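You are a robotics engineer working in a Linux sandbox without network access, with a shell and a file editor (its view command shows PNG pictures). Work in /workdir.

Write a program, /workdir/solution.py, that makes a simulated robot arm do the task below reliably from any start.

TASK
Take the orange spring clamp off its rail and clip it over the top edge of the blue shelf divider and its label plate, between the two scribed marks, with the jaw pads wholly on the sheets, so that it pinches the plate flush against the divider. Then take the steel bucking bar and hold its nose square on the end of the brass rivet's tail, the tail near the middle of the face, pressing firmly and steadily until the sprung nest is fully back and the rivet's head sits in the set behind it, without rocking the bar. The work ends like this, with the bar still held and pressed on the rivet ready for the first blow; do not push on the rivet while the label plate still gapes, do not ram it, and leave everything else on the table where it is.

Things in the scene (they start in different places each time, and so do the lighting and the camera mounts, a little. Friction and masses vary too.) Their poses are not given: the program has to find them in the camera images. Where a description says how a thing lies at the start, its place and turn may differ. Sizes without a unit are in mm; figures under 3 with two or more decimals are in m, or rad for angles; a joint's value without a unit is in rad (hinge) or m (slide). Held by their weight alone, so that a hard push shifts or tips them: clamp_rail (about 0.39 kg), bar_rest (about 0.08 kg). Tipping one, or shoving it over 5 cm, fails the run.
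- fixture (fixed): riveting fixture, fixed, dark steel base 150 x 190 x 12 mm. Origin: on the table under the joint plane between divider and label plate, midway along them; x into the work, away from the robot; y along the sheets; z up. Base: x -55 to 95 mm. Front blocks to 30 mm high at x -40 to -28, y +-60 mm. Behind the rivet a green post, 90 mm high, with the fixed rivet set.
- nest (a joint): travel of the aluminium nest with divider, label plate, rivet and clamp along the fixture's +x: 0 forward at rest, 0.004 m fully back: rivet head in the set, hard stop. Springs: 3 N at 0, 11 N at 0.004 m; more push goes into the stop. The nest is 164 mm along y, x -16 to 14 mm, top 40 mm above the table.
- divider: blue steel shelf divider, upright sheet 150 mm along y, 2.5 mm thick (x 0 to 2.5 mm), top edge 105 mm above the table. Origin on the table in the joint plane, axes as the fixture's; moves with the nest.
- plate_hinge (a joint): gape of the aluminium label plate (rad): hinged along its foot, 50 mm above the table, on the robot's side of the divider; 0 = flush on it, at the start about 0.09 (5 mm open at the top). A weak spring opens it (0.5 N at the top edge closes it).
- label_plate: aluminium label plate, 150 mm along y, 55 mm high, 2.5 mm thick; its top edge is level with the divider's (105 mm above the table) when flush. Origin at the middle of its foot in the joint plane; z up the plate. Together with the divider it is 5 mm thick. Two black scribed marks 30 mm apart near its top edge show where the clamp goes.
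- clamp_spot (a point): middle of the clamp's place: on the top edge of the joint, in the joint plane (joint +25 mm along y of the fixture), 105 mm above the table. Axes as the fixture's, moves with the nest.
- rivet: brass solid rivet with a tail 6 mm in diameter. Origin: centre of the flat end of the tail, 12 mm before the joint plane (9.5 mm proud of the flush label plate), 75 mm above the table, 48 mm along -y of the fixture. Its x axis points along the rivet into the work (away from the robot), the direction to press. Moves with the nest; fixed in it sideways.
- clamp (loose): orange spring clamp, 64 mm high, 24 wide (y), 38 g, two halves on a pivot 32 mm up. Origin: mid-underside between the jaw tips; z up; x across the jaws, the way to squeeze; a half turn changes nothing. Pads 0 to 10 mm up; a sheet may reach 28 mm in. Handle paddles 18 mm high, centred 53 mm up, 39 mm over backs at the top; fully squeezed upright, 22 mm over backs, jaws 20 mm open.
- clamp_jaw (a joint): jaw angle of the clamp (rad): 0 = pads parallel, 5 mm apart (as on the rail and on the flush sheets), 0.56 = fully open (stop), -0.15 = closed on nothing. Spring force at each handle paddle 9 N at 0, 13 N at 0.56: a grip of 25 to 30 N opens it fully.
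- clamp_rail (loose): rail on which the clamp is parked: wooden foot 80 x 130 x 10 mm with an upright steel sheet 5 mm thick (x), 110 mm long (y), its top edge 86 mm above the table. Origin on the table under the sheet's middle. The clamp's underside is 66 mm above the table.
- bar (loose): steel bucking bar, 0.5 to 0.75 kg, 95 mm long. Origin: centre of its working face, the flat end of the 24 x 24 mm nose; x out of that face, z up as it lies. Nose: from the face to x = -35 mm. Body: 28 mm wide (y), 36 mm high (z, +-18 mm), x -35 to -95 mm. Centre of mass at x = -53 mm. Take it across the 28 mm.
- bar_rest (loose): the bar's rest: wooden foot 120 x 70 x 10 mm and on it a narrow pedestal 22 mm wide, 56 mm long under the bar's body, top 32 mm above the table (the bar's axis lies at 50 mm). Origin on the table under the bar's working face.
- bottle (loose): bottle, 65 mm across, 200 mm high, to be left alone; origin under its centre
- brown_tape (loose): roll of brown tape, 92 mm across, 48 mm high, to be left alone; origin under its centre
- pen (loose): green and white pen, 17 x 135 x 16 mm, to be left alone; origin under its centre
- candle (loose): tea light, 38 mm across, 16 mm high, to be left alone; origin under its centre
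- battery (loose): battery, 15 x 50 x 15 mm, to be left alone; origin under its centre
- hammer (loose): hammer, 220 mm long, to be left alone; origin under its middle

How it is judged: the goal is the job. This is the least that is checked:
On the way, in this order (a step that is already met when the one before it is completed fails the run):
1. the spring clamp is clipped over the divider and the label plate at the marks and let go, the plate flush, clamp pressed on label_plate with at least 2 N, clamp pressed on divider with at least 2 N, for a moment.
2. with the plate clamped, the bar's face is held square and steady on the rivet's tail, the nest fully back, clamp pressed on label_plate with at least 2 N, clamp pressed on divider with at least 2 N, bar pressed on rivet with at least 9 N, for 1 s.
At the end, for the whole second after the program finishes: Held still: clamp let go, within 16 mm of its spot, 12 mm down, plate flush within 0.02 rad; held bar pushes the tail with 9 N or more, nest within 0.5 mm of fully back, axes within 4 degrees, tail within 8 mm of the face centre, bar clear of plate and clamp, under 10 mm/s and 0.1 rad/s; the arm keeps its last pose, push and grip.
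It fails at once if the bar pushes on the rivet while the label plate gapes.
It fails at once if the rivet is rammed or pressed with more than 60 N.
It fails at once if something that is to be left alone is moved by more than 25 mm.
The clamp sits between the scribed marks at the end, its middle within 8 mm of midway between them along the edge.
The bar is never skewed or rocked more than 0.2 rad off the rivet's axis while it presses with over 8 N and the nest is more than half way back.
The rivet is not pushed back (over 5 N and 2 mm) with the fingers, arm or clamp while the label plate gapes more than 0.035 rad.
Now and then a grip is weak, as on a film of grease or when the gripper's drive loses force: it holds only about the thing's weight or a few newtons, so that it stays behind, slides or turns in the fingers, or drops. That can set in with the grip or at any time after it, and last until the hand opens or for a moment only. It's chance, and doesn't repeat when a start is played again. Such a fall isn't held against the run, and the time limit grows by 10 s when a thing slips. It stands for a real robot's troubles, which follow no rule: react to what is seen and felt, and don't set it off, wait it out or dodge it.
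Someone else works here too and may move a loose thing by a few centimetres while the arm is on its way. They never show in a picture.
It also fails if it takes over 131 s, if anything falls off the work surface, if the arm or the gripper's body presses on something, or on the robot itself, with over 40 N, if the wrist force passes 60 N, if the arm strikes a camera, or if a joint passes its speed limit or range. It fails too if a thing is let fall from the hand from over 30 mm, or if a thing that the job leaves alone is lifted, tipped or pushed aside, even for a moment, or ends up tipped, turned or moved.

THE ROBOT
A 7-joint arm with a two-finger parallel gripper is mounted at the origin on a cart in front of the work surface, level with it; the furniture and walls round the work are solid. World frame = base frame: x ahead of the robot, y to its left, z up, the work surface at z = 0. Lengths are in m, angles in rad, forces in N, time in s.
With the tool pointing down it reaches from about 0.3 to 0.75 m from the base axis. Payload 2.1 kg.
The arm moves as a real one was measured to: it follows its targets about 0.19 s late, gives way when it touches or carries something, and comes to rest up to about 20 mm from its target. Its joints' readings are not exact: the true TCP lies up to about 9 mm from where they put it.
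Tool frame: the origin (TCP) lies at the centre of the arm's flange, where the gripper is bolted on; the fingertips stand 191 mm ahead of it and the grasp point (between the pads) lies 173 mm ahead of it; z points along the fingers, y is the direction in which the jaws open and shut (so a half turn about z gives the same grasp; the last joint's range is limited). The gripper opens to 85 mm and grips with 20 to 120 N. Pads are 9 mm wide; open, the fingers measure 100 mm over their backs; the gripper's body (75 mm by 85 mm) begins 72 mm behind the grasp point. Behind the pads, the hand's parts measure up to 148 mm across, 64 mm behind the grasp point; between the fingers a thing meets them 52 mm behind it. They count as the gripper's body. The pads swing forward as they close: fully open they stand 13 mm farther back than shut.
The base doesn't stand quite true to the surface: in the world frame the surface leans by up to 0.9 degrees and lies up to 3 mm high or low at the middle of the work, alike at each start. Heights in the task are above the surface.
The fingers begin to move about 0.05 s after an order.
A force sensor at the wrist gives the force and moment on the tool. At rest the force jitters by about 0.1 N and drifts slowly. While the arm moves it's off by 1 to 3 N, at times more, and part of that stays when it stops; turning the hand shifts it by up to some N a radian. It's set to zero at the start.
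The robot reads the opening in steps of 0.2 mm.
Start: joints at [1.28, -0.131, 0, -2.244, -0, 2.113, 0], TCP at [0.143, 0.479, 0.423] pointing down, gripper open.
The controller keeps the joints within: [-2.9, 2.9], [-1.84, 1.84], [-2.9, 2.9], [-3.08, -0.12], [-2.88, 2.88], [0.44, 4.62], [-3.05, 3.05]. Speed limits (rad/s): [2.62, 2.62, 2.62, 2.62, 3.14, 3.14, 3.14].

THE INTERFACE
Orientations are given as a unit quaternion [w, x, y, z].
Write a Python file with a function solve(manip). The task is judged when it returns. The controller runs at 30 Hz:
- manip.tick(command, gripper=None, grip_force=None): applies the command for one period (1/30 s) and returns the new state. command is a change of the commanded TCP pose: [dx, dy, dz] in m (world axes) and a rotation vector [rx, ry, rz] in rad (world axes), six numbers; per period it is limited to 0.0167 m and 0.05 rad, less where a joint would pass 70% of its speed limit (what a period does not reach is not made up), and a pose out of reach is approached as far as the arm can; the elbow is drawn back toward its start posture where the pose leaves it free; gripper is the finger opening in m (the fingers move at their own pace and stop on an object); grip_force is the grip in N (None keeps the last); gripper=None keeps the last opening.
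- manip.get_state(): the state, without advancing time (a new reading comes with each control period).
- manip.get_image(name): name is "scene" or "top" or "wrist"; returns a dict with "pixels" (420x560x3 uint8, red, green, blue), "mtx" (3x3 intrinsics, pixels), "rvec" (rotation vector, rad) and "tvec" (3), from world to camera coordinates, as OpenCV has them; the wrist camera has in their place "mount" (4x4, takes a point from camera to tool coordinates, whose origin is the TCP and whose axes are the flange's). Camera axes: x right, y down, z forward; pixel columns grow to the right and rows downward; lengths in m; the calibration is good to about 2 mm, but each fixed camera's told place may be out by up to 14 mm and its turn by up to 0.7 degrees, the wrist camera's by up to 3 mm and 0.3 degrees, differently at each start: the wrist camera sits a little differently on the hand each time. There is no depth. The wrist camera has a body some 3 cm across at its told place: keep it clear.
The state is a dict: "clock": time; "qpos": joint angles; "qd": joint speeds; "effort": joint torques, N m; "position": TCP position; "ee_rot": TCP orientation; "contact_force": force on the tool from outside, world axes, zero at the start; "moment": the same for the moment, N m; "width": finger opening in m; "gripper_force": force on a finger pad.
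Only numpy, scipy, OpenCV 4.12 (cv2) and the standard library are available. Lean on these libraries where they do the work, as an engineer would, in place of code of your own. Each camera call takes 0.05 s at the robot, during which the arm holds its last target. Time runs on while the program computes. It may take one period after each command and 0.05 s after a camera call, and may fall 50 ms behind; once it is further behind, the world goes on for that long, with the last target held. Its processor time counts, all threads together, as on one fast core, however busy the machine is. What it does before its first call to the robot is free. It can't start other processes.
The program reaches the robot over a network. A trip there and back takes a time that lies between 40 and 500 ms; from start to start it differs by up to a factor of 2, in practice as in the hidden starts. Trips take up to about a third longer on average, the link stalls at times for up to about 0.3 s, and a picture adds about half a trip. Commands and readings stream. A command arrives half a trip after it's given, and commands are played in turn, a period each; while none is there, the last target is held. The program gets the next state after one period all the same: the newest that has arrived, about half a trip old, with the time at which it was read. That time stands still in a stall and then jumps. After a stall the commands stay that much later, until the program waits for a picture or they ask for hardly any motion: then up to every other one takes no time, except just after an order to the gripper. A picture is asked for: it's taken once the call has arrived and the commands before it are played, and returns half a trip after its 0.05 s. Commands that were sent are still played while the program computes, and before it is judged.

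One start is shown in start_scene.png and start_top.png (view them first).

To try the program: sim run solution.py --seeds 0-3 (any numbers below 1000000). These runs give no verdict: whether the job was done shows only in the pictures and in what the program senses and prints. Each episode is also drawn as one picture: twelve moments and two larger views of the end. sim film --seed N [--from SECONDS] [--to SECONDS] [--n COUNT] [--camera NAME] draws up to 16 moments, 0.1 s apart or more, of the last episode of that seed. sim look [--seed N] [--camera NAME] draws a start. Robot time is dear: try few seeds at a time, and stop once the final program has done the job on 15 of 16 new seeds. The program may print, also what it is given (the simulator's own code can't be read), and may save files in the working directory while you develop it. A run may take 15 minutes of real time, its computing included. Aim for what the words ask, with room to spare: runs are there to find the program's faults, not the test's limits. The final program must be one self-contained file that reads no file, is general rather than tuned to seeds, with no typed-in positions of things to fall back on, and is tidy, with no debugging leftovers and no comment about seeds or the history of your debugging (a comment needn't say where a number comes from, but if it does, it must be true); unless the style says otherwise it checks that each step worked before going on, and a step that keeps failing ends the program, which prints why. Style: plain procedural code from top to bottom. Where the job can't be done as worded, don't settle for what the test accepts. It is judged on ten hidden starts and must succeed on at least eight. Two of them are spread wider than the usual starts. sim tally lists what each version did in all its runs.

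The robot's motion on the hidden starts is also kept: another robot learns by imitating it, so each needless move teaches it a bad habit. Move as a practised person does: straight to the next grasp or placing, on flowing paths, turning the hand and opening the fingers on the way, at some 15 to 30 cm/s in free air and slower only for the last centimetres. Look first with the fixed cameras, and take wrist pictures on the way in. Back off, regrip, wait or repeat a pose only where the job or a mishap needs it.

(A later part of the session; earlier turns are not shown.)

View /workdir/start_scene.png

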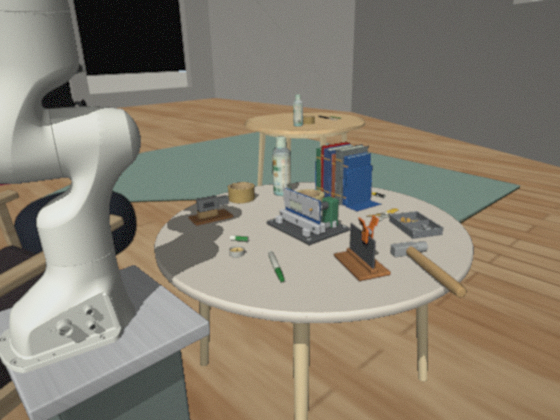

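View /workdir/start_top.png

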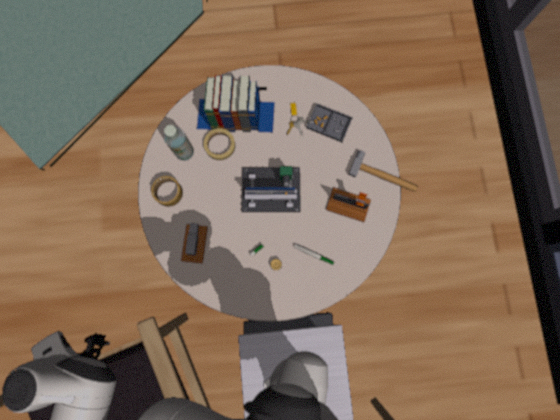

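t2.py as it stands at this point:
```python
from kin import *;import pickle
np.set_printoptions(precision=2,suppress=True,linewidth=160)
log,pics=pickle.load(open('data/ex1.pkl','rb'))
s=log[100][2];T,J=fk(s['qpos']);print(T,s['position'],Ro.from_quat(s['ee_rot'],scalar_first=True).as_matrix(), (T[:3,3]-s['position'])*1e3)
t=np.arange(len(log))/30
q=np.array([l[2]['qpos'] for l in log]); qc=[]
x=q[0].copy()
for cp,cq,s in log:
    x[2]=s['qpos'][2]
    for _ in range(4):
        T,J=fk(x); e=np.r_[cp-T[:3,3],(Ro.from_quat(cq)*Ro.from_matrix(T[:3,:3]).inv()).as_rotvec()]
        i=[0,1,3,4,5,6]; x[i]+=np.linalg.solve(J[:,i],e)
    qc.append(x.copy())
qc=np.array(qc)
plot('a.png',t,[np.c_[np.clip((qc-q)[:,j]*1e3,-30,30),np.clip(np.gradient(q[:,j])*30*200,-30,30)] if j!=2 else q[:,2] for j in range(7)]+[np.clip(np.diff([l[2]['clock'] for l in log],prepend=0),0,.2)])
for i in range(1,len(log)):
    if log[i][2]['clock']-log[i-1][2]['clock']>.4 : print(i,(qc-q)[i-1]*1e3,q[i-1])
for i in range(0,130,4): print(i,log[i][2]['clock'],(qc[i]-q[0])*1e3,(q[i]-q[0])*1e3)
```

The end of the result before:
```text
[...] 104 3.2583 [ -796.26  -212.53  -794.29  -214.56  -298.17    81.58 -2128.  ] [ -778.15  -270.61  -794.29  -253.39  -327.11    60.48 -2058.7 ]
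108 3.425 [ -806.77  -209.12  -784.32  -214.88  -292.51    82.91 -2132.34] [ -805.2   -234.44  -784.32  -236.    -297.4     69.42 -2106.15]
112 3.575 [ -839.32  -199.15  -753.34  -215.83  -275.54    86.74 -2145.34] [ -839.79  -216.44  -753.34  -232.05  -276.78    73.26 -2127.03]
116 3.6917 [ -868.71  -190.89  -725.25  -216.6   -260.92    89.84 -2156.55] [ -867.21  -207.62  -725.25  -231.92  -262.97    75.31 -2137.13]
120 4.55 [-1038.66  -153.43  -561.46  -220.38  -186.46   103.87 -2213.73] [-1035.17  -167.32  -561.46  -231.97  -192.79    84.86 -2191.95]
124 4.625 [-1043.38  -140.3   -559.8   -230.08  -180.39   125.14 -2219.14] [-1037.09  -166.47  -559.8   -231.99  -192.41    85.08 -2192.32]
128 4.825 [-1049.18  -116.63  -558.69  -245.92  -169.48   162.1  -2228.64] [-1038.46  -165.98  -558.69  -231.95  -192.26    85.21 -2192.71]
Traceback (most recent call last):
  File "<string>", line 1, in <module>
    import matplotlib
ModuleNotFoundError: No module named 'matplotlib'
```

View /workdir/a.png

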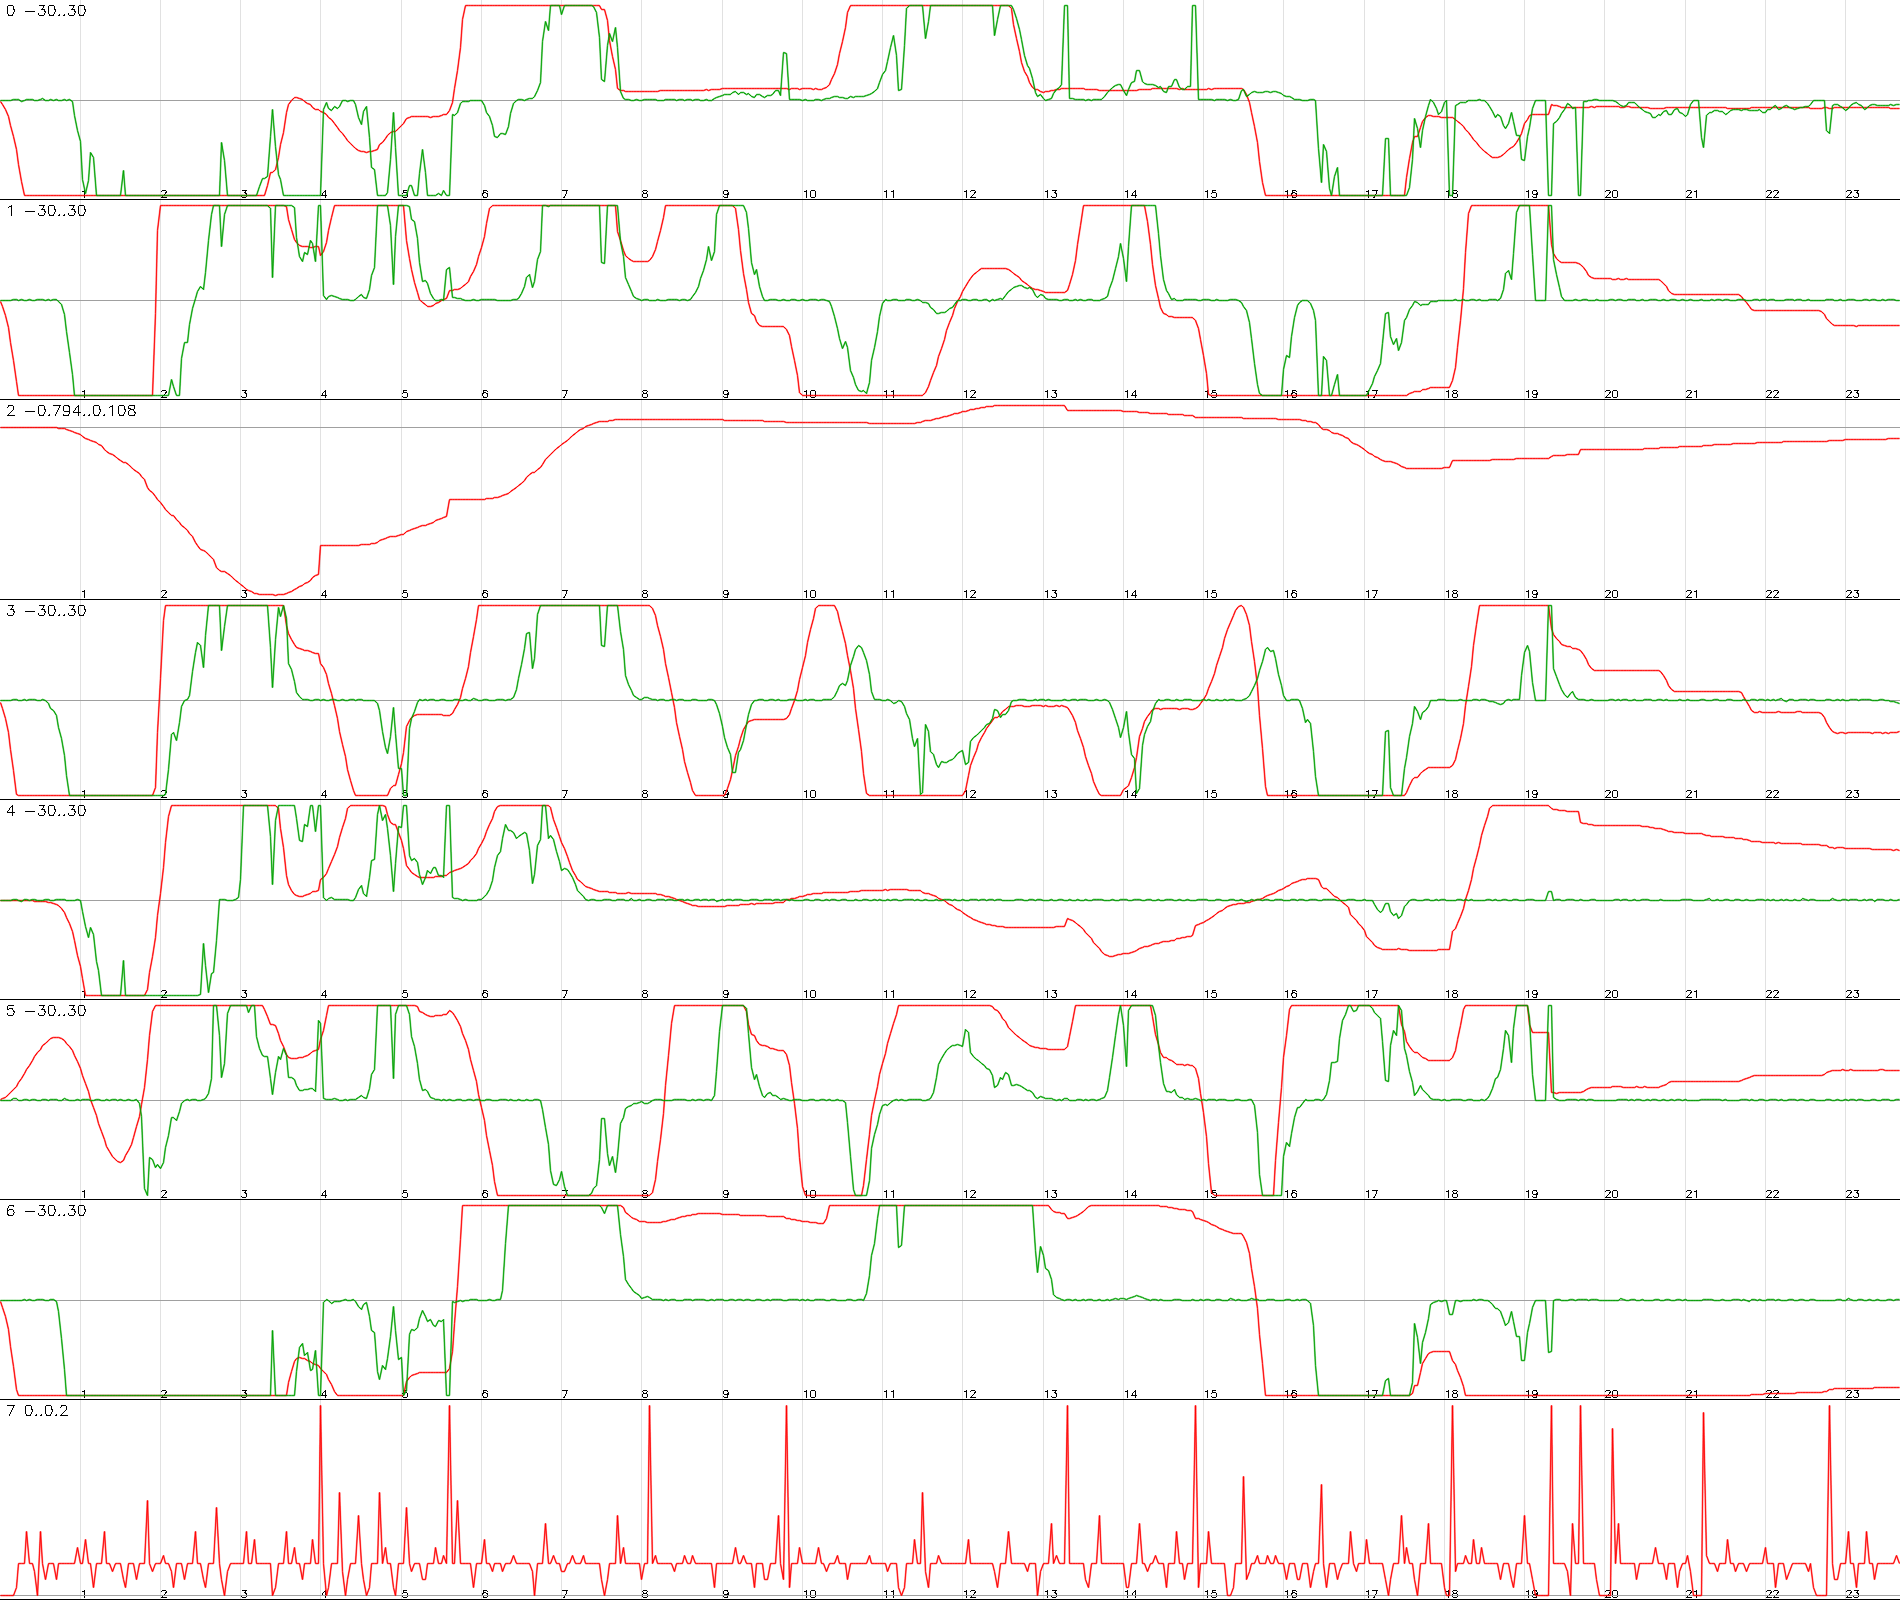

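```bash
cd /workdir; cat >> t2.py <<'E'
print('----')
ef=np.array([l[2]['effort'] for l in log])
for i in [588,591,620,650,680,709]:
    a=slice(i-4,i); print(i,(qc-q)[a].mean(0)*1e3,ef[a].mean(0),(q[a].mean(0)-q[590])*1e3)
for kx in (400,750):
  print(kx)
  for i in [120,168,243,294,399,447,543,591,620,650,680,709]:
    T,J=fk(q[i-1]);K=J.T@np.diag([kx]*3+[15]*3)@J+np.diag([40,30,50,25,35,25,10]); print(i,K@(qc-q)[i-1], np.sign(q[i-1]-q[i-14])*(abs(q[i-1]-q[i-14])>1e-3))
plot('a.png',t,[ef[:,j] for j in range(7)]+[[l[2]['contact_force'] for l in log],[l[2]['moment'] for l in log]])
E
python3 t2.py | sed -n '/----/,$p'
```

View /workdir/a.png

```text
----
588 [ -2.35  11.7    0.    17.26  28.07   2.24 -37.85] [ -1.6  -28.79   0.98  19.95   1.12   2.88  -0.52] [ 1.76 -0.01 -1.89 -1.18 -0.01 -0.01  0.01]
591 [ -2.47  11.7    0.    16.41  27.88   2.24 -37.74] [ -1.61 -28.77   1.02  19.95   1.11   2.87  -0.52] [ 0.69 -0.03 -0.72 -0.33  0.02 -0.01  0.01]
620 [ -2.58   6.59   0.     9.4   22.93   4.08 -33.83] [ -1.6  -28.96   1.07  19.54   0.95   2.85  -0.48] [-29.09  -0.02  29.07   0.04   0.07  -0.    -0.02]
650 [ -2.68   1.62   0.     2.79  19.66   5.87 -31.07] [ -1.59 -29.09   1.11  19.07   0.83   2.8   -0.46] [-50.2   -0.02  50.33   0.02  -0.02   0.02   0.  ]
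680 [ -2.57  -3.29   0.    -3.83  17.43   7.69 -29.14] [ -1.58 -29.19   1.14  18.6    0.77   2.76  -0.44] [-63.96  -0.01  64.13   0.04   0.04  -0.02   0.  ]
709 [ -2.57  -8.17   0.   -10.37  15.87   9.44 -27.63] [ -1.58 -29.29   1.17  18.2    0.72   2.74  -0.43] [-74.24  -0.02  74.63  -0.01  -0.01  -0.01   0.02]
400
120 [-0.21  0.16  0.03  1.68 -0.14  0.95 -0.4 ] [-1.  1.  1.  1.  1.  1. -1.]
168 [-0.26 -0.33 -0.07  0.39  0.19  1.06 -0.43] [-1.  1.  1. -1.  1.  1. -1.]
243 [ 0.09 -0.3  -0.02  1.9   0.33 -0.67  0.59] [ 1.  1.  1.  1. -0. -1.  1.]
294 [ 0.25 -1.25  0.1   0.66  0.2   0.77  0.6 ] [ 1.  1. -1. -0. -0.  1. -0.]
399 [ 0.25  0.04  0.1   0.14 -0.16  0.6   0.55] [ 1.  1. -1. -0.  0.  1.  1.]
447 [ 0.27 -0.96  0.12  0.62 -0.28  0.59  0.52] [ 1.  1. -1.  0. -0.  1. -0.]
543 [-0.26 -1.86 -0.01 -0.26 -0.86  0.53 -0.51] [-1. -1.  1. -1.  0.  1. -1.]
591 [-0.23 -0.06 -0.12  1.46  0.95  0.42 -0.56] [-1.  1.  1.  1.  0.  1. -1.]
620 [-0.23 -0.16 -0.11  1.    0.75  0.38 -0.52] [-1. -0.  1. -0.  0.  0. -0.]
650 [-0.23 -0.25 -0.11  0.53  0.63  0.35 -0.49] [-1. -0.  1. -0. -0.  0. -0.]
680 [-0.19 -0.34 -0.08  0.06  0.55  0.31 -0.47] [-1. -0.  1. -0.  0.  0.  0.]
709 [-0.2  -0.46 -0.08 -0.37  0.49  0.28 -0.45] [-1.  0.  1. -0. -0. -0.  0.]
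750
120 [-0.46 -0.02 -0.16  2.65 -0.17  1.24 -0.4 ] [-1.  1.  1.  1.  1.  1. -1.]
168 [-0.5  -0.34 -0.3   0.57  0.18  1.11 -0.43] [-1.  1.  1. -1.  1.  1. -1.]
243 [ 0.38 -1.06  0.27  3.07  0.35 -0.34  0.59] [ 1.  1.  1.  1. -0. -1.  1.]
294 [ 0.63 -1.9   0.49  1.14  0.22  0.86  0.6 ] [ 1.  1. -1. -0. -0.  1. -0.]
399 [ 0.58  0.18  0.43  0.16 -0.14  0.62  0.55] [ 1.  1. -1. -0.  0.  1.  1.]
447 [ 0.6  -1.47  0.46  1.05 -0.28  0.69  0.52] [ 1.  1. -1.  0. -0.  1. -0.]
543 [-0.59 -2.55 -0.34 -0.25 -0.86  0.48 -0.51] [-1. -1.  1. -1.  0.  1. -1.]
591 [-0.5  -0.3  -0.39  2.29  0.95  0.65 -0.56] [-1.  1.  1.  1.  0.  1. -1.]
620 [-0.49 -0.37 -0.38  1.57  0.76  0.54 -0.52] [-1. -0.  1. -0.  0.  0. -0.]
650 [-0.48 -0.42 -0.37  0.84  0.64  0.43 -0.49] [-1. -0.  1. -0. -0.  0. -0.]
680 [-0.43 -0.46 -0.32  0.1   0.55  0.31 -0.47] [-1. -0.  1. -0.  0.  0.  0.]
709 [-0.43 -0.55 -0.32 -0.57  0.5   0.22 -0.45] [-1.  0.  1. -0. -0. -0.  0.]
```

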